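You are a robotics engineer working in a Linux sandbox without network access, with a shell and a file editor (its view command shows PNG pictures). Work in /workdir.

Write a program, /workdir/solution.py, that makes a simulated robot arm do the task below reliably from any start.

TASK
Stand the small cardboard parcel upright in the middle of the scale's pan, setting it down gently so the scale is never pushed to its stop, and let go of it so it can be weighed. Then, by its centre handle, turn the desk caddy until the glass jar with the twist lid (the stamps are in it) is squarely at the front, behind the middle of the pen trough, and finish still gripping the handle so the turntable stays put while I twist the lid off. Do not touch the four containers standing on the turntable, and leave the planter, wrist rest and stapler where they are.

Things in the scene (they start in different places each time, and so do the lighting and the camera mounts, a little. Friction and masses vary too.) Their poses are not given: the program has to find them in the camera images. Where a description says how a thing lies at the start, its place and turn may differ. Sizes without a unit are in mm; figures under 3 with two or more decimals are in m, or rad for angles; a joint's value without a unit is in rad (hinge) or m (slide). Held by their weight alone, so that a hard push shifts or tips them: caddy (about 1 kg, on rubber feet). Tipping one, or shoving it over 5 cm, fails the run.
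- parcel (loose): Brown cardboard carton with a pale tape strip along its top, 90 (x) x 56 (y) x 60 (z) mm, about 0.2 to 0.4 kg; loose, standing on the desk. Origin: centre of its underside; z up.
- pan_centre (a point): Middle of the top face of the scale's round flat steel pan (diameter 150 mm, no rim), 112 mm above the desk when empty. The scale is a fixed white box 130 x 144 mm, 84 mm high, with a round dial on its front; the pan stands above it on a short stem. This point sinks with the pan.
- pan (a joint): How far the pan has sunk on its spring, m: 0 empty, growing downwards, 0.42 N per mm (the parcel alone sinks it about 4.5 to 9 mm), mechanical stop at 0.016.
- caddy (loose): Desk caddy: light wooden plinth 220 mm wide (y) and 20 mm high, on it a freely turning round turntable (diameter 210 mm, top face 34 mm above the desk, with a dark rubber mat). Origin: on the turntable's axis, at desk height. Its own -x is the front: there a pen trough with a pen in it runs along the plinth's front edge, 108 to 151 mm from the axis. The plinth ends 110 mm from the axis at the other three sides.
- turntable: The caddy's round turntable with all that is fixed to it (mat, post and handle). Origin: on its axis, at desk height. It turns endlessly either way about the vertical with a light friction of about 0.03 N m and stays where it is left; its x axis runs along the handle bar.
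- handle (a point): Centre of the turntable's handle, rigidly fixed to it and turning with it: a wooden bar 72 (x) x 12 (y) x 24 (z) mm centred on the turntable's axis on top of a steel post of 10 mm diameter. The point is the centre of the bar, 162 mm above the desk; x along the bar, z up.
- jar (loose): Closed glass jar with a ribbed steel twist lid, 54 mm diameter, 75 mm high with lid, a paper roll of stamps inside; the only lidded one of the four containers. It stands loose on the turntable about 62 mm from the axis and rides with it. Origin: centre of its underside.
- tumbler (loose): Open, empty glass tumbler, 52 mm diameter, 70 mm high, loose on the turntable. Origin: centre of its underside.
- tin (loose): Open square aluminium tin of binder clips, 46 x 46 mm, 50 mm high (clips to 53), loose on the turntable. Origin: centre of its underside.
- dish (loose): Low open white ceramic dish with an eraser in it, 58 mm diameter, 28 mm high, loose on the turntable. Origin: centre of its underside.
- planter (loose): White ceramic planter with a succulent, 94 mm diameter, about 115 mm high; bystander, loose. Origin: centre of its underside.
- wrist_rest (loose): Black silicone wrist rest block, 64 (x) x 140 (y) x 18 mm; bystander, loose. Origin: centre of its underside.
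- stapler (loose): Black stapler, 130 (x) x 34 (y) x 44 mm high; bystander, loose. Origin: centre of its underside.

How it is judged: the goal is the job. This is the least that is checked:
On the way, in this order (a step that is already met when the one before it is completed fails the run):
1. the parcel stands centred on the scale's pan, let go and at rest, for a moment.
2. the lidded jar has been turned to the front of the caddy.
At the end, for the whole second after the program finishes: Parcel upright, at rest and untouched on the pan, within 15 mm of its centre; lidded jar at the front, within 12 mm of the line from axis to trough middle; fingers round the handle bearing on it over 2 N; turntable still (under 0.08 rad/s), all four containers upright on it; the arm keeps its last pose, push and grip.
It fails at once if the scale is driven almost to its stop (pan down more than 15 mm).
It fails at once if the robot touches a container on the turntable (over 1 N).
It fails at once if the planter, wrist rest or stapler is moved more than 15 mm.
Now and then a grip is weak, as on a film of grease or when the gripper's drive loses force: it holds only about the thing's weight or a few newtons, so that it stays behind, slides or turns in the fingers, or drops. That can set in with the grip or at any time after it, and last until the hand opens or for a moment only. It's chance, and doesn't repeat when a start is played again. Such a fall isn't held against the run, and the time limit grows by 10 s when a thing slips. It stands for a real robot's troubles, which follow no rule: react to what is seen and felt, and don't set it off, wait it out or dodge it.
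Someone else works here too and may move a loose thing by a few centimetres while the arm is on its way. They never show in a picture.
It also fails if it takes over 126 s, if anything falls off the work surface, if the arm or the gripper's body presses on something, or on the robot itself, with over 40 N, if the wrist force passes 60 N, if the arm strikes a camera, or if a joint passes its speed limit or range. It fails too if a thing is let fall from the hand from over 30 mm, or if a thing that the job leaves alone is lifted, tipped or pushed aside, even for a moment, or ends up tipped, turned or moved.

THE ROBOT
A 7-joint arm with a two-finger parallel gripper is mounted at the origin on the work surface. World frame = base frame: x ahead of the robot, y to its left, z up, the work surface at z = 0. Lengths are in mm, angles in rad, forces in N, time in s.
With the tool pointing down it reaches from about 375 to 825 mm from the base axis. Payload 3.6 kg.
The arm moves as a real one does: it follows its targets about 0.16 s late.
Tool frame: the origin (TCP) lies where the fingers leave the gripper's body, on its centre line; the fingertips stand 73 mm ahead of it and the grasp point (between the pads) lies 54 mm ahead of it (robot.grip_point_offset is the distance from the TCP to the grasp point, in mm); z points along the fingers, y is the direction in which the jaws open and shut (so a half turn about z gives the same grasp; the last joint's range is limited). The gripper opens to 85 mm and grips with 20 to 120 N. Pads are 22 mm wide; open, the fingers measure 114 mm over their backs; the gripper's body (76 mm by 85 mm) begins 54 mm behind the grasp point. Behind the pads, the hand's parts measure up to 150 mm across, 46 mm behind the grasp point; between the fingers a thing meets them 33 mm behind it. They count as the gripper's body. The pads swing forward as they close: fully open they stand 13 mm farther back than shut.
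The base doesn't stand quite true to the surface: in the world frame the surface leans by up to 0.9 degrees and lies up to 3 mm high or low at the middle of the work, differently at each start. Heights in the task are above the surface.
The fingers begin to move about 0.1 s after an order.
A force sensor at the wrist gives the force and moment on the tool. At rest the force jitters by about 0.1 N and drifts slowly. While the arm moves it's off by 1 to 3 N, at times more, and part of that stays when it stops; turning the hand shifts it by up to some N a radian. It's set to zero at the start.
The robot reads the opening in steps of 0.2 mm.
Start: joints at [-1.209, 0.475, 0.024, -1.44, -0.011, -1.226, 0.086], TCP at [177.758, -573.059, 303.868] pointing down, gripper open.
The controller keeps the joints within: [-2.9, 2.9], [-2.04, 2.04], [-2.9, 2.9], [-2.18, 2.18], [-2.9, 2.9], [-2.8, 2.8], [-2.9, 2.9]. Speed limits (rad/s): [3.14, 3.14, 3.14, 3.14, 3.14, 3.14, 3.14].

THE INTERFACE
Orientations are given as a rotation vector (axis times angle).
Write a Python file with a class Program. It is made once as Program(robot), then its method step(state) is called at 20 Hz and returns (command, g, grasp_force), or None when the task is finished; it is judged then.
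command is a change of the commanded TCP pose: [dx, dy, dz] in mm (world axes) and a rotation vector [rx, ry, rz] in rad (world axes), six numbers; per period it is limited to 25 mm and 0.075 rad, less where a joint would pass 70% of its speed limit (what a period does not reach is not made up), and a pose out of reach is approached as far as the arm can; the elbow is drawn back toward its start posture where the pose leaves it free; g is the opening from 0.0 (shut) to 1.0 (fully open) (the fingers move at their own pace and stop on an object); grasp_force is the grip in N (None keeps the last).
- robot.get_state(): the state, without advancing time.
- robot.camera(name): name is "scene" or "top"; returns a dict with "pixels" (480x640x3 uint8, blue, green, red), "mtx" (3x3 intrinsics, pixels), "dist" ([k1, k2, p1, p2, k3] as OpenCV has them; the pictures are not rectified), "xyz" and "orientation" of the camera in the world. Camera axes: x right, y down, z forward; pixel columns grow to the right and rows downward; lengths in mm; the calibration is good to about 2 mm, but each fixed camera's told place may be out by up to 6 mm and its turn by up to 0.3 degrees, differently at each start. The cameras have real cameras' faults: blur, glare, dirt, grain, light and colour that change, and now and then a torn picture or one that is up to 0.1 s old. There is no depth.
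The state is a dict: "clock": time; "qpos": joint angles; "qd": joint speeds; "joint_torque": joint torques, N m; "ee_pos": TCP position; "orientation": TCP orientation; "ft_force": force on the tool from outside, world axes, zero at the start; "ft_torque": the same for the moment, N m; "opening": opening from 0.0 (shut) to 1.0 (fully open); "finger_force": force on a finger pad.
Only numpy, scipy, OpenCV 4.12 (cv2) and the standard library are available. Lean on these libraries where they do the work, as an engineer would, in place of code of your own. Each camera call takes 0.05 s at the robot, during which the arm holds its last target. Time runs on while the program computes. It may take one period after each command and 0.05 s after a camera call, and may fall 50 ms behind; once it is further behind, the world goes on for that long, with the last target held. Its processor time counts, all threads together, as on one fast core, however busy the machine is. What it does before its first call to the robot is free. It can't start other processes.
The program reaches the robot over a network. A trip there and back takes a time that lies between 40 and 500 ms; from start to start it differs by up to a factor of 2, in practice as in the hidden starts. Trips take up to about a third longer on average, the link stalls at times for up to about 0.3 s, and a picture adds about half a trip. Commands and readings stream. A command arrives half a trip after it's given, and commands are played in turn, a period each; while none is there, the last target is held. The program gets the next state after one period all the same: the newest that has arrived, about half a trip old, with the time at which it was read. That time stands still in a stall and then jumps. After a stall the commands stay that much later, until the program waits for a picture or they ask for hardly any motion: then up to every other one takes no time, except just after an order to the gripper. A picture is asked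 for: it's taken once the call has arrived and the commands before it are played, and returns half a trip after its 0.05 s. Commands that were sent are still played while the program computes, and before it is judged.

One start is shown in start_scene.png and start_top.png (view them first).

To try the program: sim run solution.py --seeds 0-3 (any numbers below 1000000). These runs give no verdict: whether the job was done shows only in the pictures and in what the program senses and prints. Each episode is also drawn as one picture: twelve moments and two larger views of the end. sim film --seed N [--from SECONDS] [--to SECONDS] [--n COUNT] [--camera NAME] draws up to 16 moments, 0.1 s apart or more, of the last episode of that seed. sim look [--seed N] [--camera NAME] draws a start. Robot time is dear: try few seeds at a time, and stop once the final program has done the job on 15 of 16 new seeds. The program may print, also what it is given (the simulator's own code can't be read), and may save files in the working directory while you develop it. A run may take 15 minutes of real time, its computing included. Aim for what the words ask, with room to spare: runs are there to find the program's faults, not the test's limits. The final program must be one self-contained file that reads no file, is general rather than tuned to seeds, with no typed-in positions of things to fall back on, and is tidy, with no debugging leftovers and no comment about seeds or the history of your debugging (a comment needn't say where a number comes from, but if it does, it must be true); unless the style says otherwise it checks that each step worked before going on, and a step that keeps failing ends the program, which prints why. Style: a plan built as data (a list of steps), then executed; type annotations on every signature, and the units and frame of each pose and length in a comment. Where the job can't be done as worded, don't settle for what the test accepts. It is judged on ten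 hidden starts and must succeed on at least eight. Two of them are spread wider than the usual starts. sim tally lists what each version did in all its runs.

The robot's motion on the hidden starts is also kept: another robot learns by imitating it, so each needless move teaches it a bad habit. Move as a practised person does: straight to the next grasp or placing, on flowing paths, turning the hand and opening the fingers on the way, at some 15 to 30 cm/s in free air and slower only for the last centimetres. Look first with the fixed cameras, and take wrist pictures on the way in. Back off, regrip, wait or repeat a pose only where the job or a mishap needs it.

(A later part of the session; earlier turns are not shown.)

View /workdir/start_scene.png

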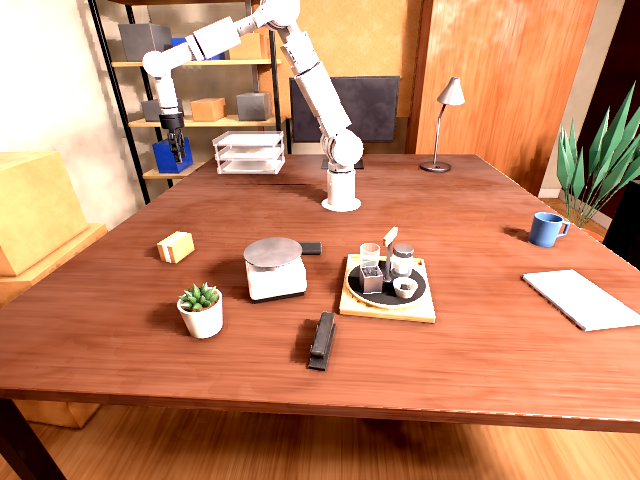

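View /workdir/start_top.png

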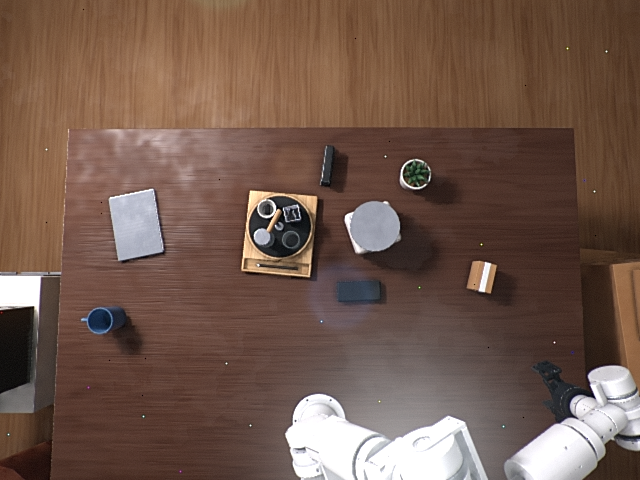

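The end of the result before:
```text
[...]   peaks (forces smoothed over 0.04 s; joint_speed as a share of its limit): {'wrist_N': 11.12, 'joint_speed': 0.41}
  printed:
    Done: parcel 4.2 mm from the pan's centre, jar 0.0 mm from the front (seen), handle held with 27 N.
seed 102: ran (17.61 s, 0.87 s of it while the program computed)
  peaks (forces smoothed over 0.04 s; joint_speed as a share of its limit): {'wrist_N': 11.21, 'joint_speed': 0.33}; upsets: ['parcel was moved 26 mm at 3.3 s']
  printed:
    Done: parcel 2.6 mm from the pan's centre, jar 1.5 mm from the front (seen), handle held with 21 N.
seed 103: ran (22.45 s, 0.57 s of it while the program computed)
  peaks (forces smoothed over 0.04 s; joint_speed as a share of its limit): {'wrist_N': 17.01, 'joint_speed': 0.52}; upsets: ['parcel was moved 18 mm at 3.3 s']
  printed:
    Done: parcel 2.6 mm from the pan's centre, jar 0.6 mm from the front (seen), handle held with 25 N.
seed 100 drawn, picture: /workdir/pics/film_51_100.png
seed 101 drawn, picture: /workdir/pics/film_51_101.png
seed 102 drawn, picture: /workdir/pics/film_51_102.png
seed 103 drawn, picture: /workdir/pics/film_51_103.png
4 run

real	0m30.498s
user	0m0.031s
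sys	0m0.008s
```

```bash
cd /workdir; sim run solution.py --seeds 104-107 | grep -v 'printed'; sim run solution.py --seeds 108-111 | grep -v 'printed'
```

View /workdir/pics/film_51_100.png

```text
seed 104: ran (18.48 s, 0.97 s of it while the program computed)
  peaks (forces smoothed over 0.04 s; joint_speed as a share of its limit): {'wrist_N': 23.09, 'joint_speed': 0.54}
    Done: parcel 3.8 mm from the pan's centre, jar 0.1 mm from the front (reckoned from the hand's yaw), handle held with 20 N.
seed 105: ran (19.57 s, 0.84 s of it while the program computed)
  peaks (forces smoothed over 0.04 s; joint_speed as a share of its limit): {'wrist_N': 21.22, 'joint_speed': 0.41}; upsets: ['parcel was moved 29 mm at 3.4 s']
    Done: parcel 4.7 mm from the pan's centre, jar 0.8 mm from the front (seen), handle held with 25 N.
seed 106: ran (17.6 s, 1.12 s of it while the program computed)
  peaks (forces smoothed over 0.04 s; joint_speed as a share of its limit): {'wrist_N': 21.95, 'joint_speed': 0.45}
    Done: parcel 5.5 mm from the pan's centre, jar 1.6 mm from the front (seen), handle held with 23 N.
seed 107: ran (20.34 s, 0.84 s of it while the program computed)
  peaks (forces smoothed over 0.04 s; joint_speed as a share of its limit): {'wrist_N': 18.93, 'joint_speed': 0.41}
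    Done: parcel 2.5 mm from the pan's centre, jar 3.1 mm from the front (seen), handle held with 26 N.
seed 104 drawn, picture: /workdir/pics/film_55_104.png
seed 105 drawn, picture: /workdir/pics/film_55_105.png
seed 106 drawn, picture: /workdir/pics/film_55_106.png
seed 107 drawn, picture: /workdir/pics/film_55_107.png
4 run
seed 108: ran (18.88 s, 0.92 s of it while the program computed)
  peaks (forces smoothed over 0.04 s; joint_speed as a share of its limit): {'wrist_N': 26.46, 'joint_speed': 0.33}; upsets: ['parcel was moved 27 mm at 3.4 s']
    Done: parcel 1.5 mm from the pan's centre, jar 0.0 mm from the front (reckoned from the hand's yaw), handle held with 27 N.
seed 109: ran (19.15 s, 0.89 s of it while the program computed)
  peaks (forces smoothed over 0.04 s; joint_speed as a share of its limit): {'wrist_N': 27.71, 'joint_speed': 0.45}
    Done: parcel 0.6 mm from the pan's centre, jar 1.2 mm from the front (seen), handle held with 20 N.
seed 110: ran (17.47 s, 0.88 s of it while the program computed)
  peaks (forces smoothed over 0.04 s; joint_speed as a share of its limit): {'wrist_N': 20.01, 'joint_speed': 0.37}
    Done: parcel 3.9 mm from the pan's centre, jar 0.2 mm from the front (seen), handle held with 26 N.
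seed 111: ran (17.74 s, 0.92 s of it while the program computed)
  peaks (forces smoothed over 0.04 s; joint_speed as a share of its limit): {'wrist_N': 22.01, 'joint_speed': 0.34}
    Done: parcel 4.1 mm from the pan's centre, jar 0.8 mm from the front (seen), handle held with 26 N.
seed 108 drawn, picture: /workdir/pics/film_59_108.png
seed 109 drawn, picture: /workdir/pics/film_59_109.png
seed 110 drawn, picture: /workdir/pics/film_59_110.png
seed 111 drawn, picture: /workdir/pics/film_59_111.png
4 run
```

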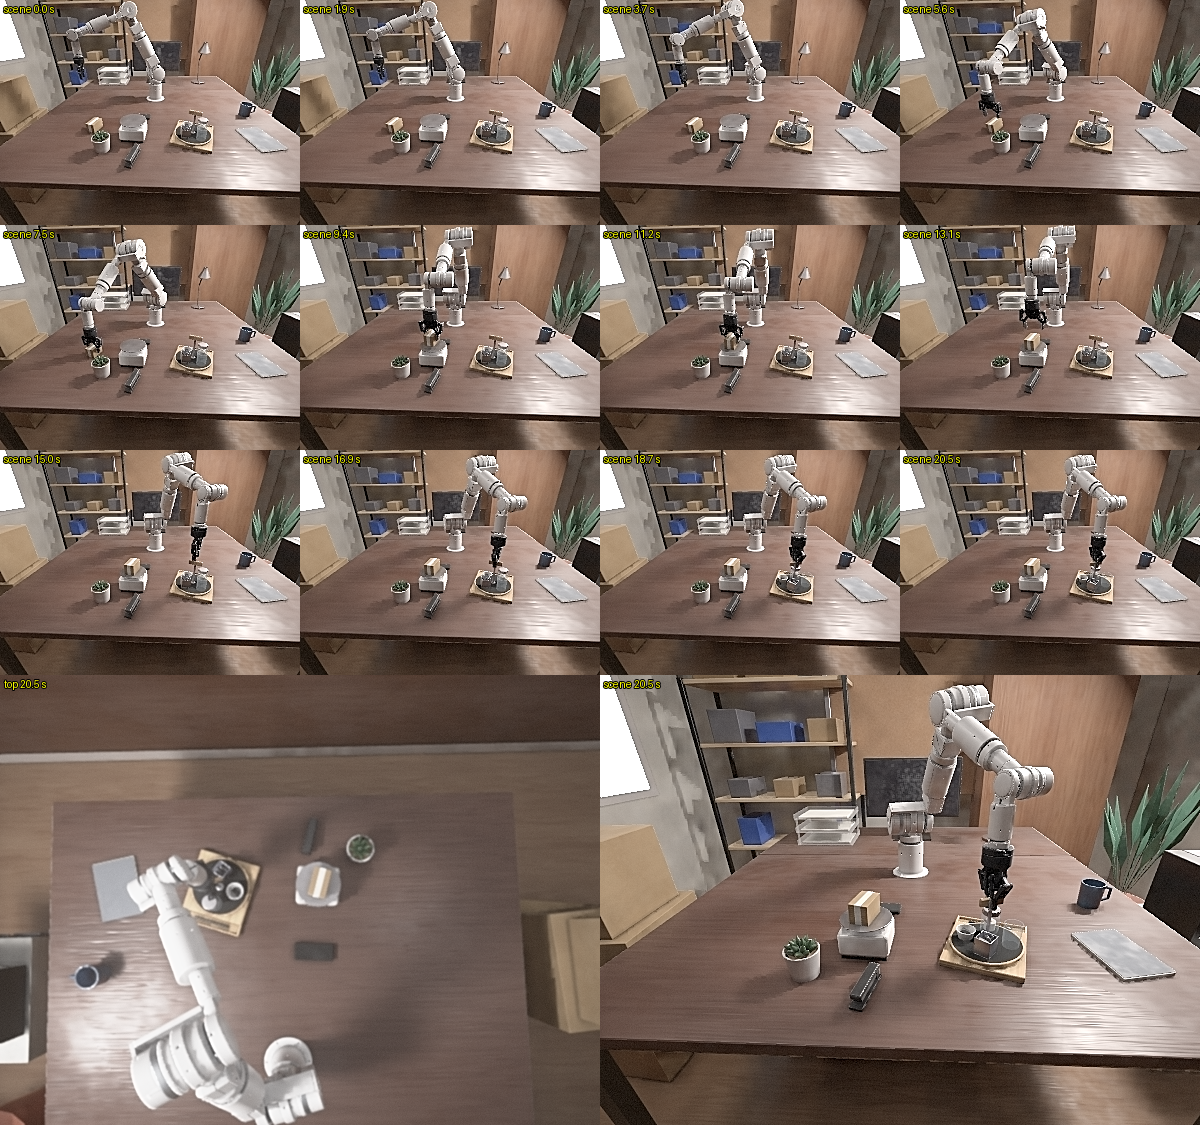

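```bash
cd /workdir; sim run solution.py --seeds 112-115 | grep -v 'printed'; python3 - <<'E'
import glob,cv2,numpy as np
T=[]
for s in range(100,116):
    im=cv2.imread(glob.glob(f'pics/film_*_{s}.png')[0])
    a=cv2.resize(im[825:975,150:390],None,fx=2,fy=2,interpolation=cv2.INTER_CUBIC);b=cv2.resize(im[860:1010,810:1050],None,fx=2,fy=2,interpolation=cv2.INTER_CUBIC)[50:250]
    t=np.vstack([a,b]);cv2.putText(t,str(s),(5,25),0,.8,(0,255,0),2);T.append(t)
cv2.imwrite('pics/ends.png',np.vstack([np.hstack(T[i:i+4]) for i in range(0,16,4)]))
E
sim tally | tail -3
```

View /workdir/pics/ends.png

```text
seed 112: ran (19.22 s, 0.82 s of it while the program computed)
  peaks (forces smoothed over 0.04 s; joint_speed as a share of its limit): {'wrist_N': 12.85, 'joint_speed': 0.34}
    Done: parcel 2.7 mm from the pan's centre, jar 1.4 mm from the front (seen), handle held with 22 N.
seed 113: ran (21.03 s, 0.86 s of it while the program computed)
  peaks (forces smoothed over 0.04 s; joint_speed as a share of its limit): {'wrist_N': 26.58, 'joint_speed': 0.39}
    Done: parcel 2.3 mm from the pan's centre, jar 1.5 mm from the front (seen), handle held with 21 N.
seed 114: ran (20.66 s, 0.88 s of it while the program computed)
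  peaks (forces smoothed over 0.04 s; joint_speed as a share of its limit): {'wrist_N': 12.24, 'joint_speed': 0.32}
    Done: parcel 2.1 mm from the pan's centre, jar 1.8 mm from the front (seen), handle held with 19 N.
seed 115: ran (19.35 s, 0.94 s of it while the program computed)
  peaks (forces smoothed over 0.04 s; joint_speed as a share of its limit): {'wrist_N': 15.63, 'joint_speed': 0.42}
    Done: parcel 3.4 mm from the pan's centre, jar 1.4 mm from the front (seen), handle held with 21 N.
seed 112 drawn, picture: /workdir/pics/film_63_112.png
seed 113 drawn, picture: /workdir/pics/film_63_113.png
seed 114 drawn, picture: /workdir/pics/film_63_114.png
seed 115 drawn, picture: /workdir/pics/film_63_115.png
4 run
version 11, dev_offc.py: 1 runs, on seeds 22; peak wrist force 15 N, highest fall 0 mm, largest shift of a thing to be left alone 0 mm
version 12, dev_handle.py: 1 runs, on seeds 0; peak wrist force 17 N, highest fall 0 mm, largest shift of a thing to be left alone 0 mm
version 13, solution.py as it stands: 16 runs, on seeds 100-115; peak wrist force 28 N, highest fall 0 mm, largest shift of a thing to be left alone 0 mm
```

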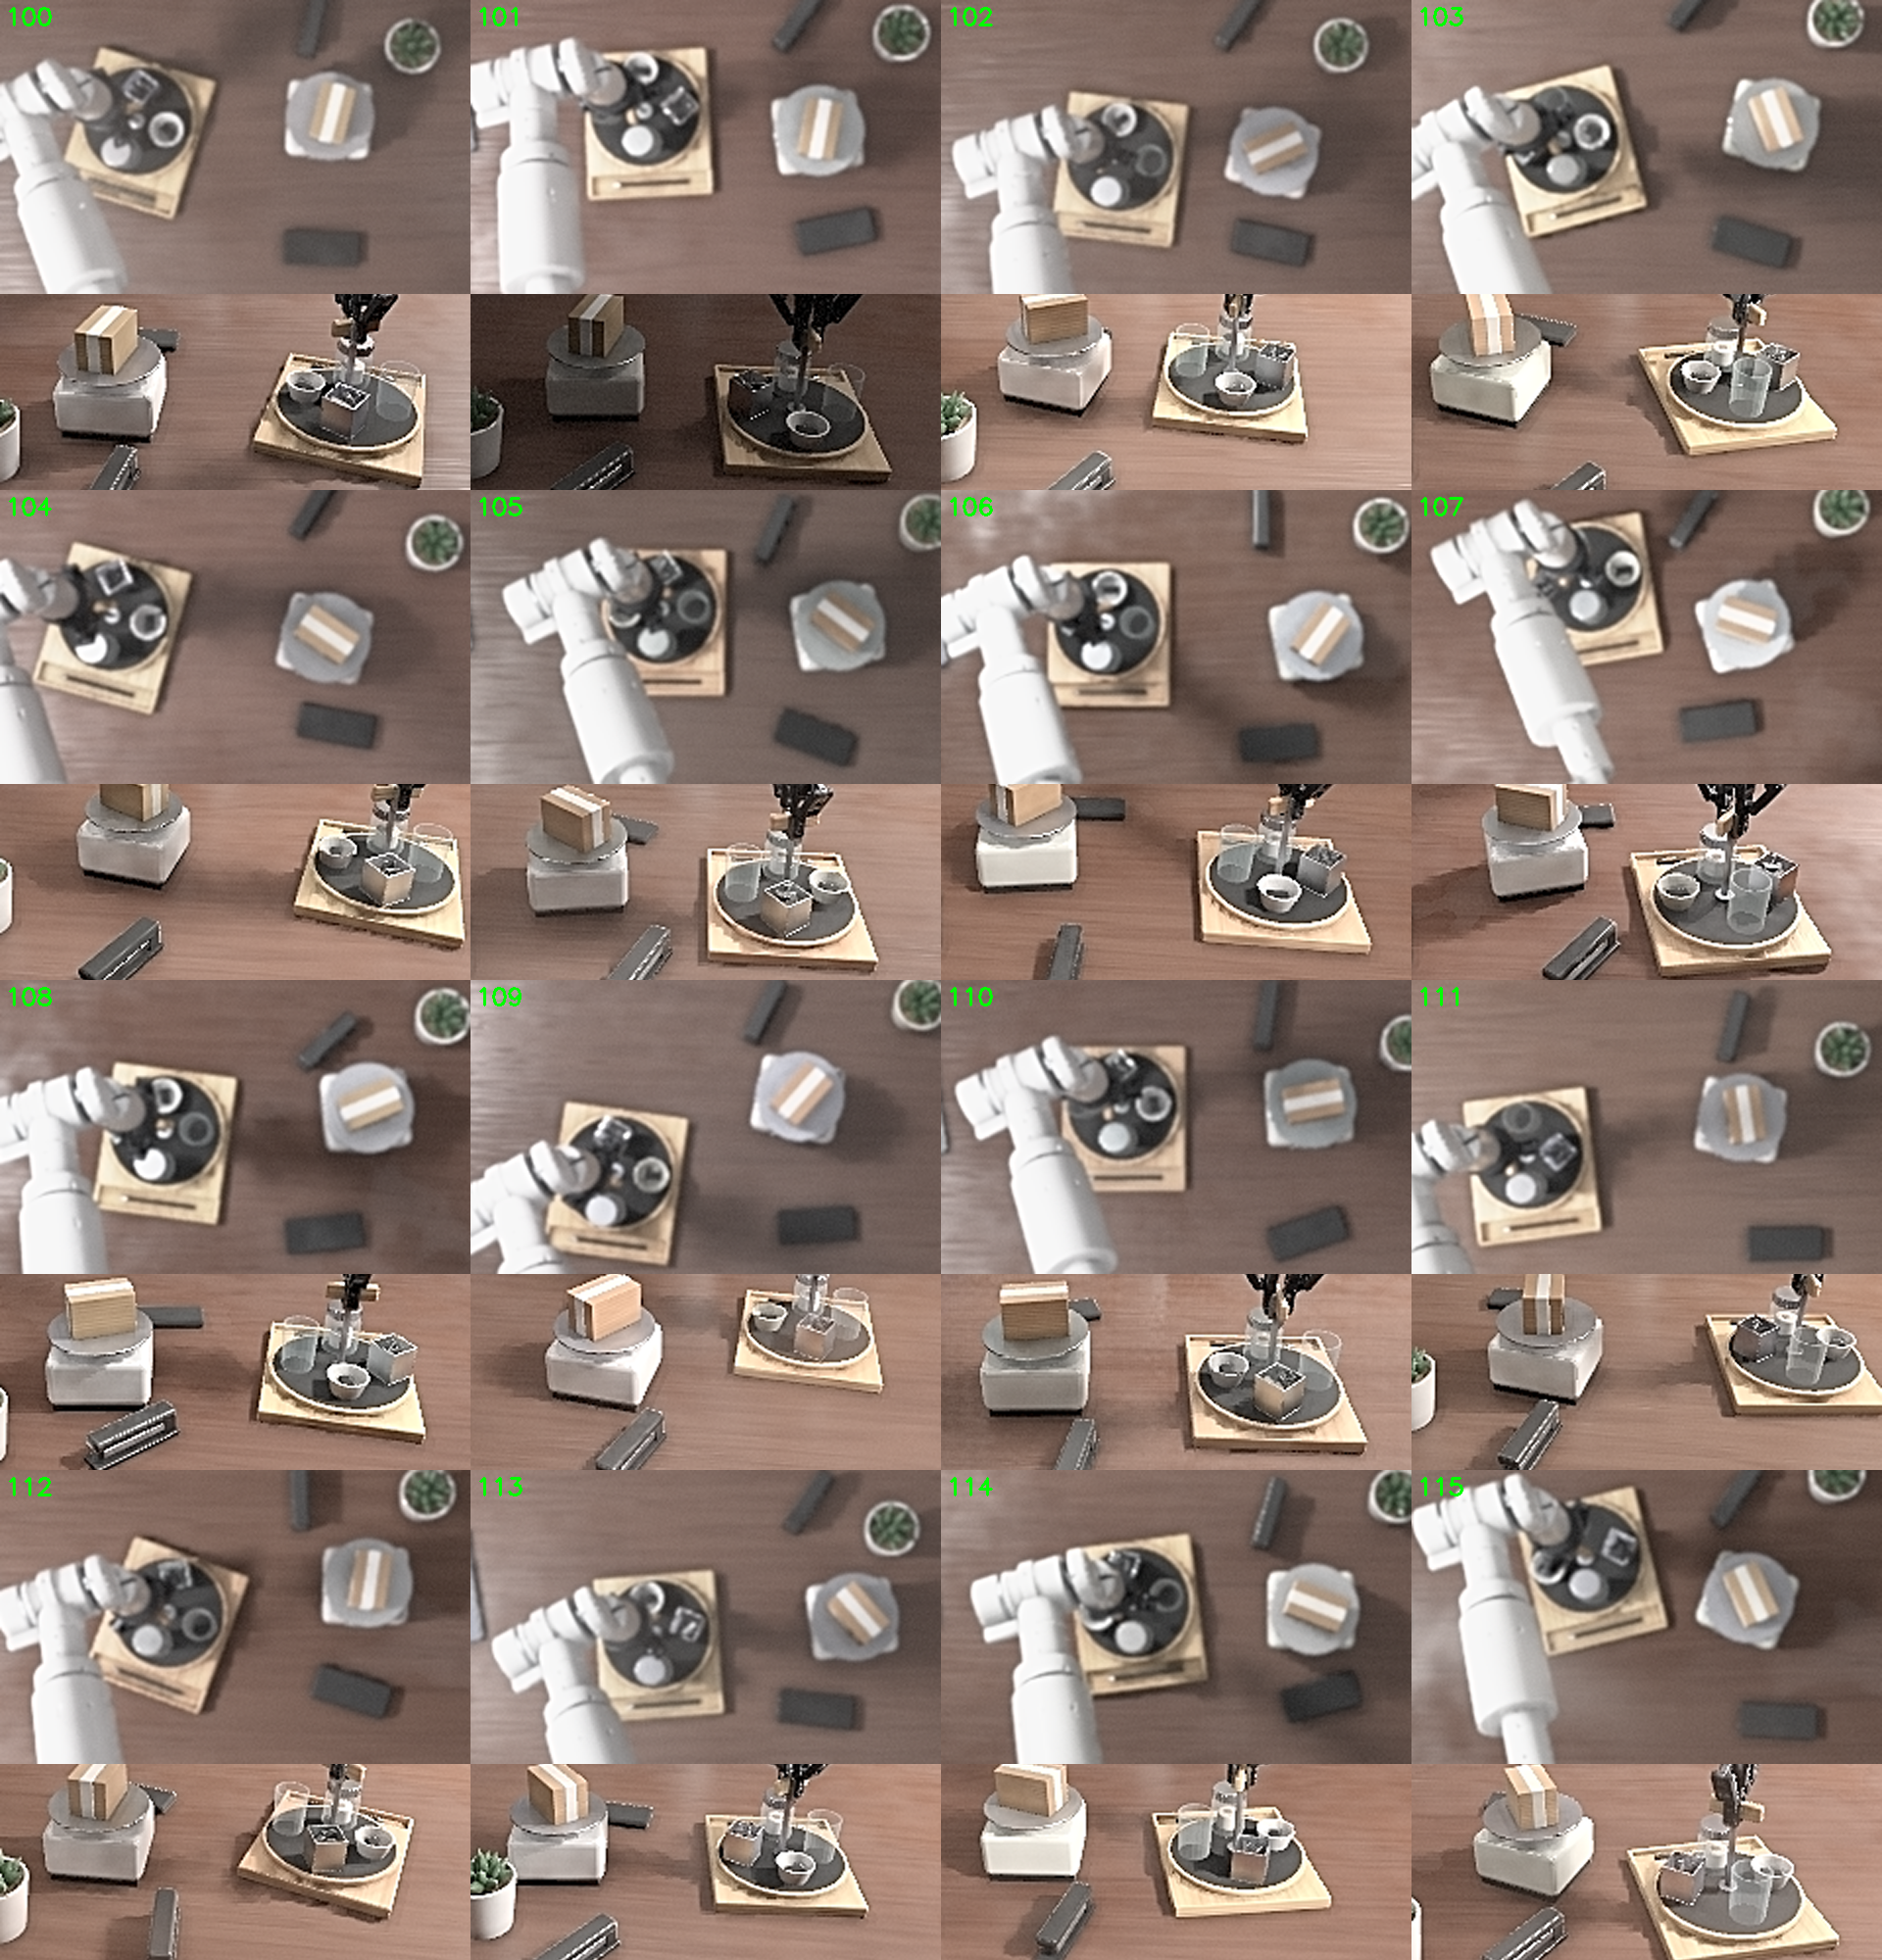

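```bash
cd /workdir; python3 - <<'E'
import ast,re,solution as S
src=open('solution.py').read();t=ast.parse(src)
print('unannotated:',[f.name for f in ast.walk(t) if isinstance(f,ast.FunctionDef) and (f.returns is None or any(a.annotation is None and a.arg!='self' for a in f.args.args))])
names=[s.name for s in S.PLAN]
def steps(L):
    for s in L: yield s; yield from steps(s.remedies)
print('bad resume:',[s.name for s in steps(S.PLAN) if s.resume and s.resume not in names])
defs={f.name for f in ast.walk(t) if isinstance(f,ast.FunctionDef)}
print('unresolved calls:',{m for m in re.findall(r'(?:self|arm|scene|job|Job)\.(\w+)\(',src) if m not in defs})
print('leftovers:',re.findall(r'DBG|seed|pickle|open\(',src))
E
mkdir -p scratch; for f in *.py; do [ $f = solution.py ] || mv $f scratch/; done; mv data scratch/; rm -rf __pycache__; ls; sim tally | tail -1
```

```text
unannotated: []
bad resume: []
unresolved calls: set()
leftovers: []
pics
scratch
solution.py
start_scene.png
start_top.png
version 13, solution.py as it stands: 16 runs, on seeds 100-115; peak wrist force 28 N, highest fall 0 mm, largest shift of a thing to be left alone 0 mm
```

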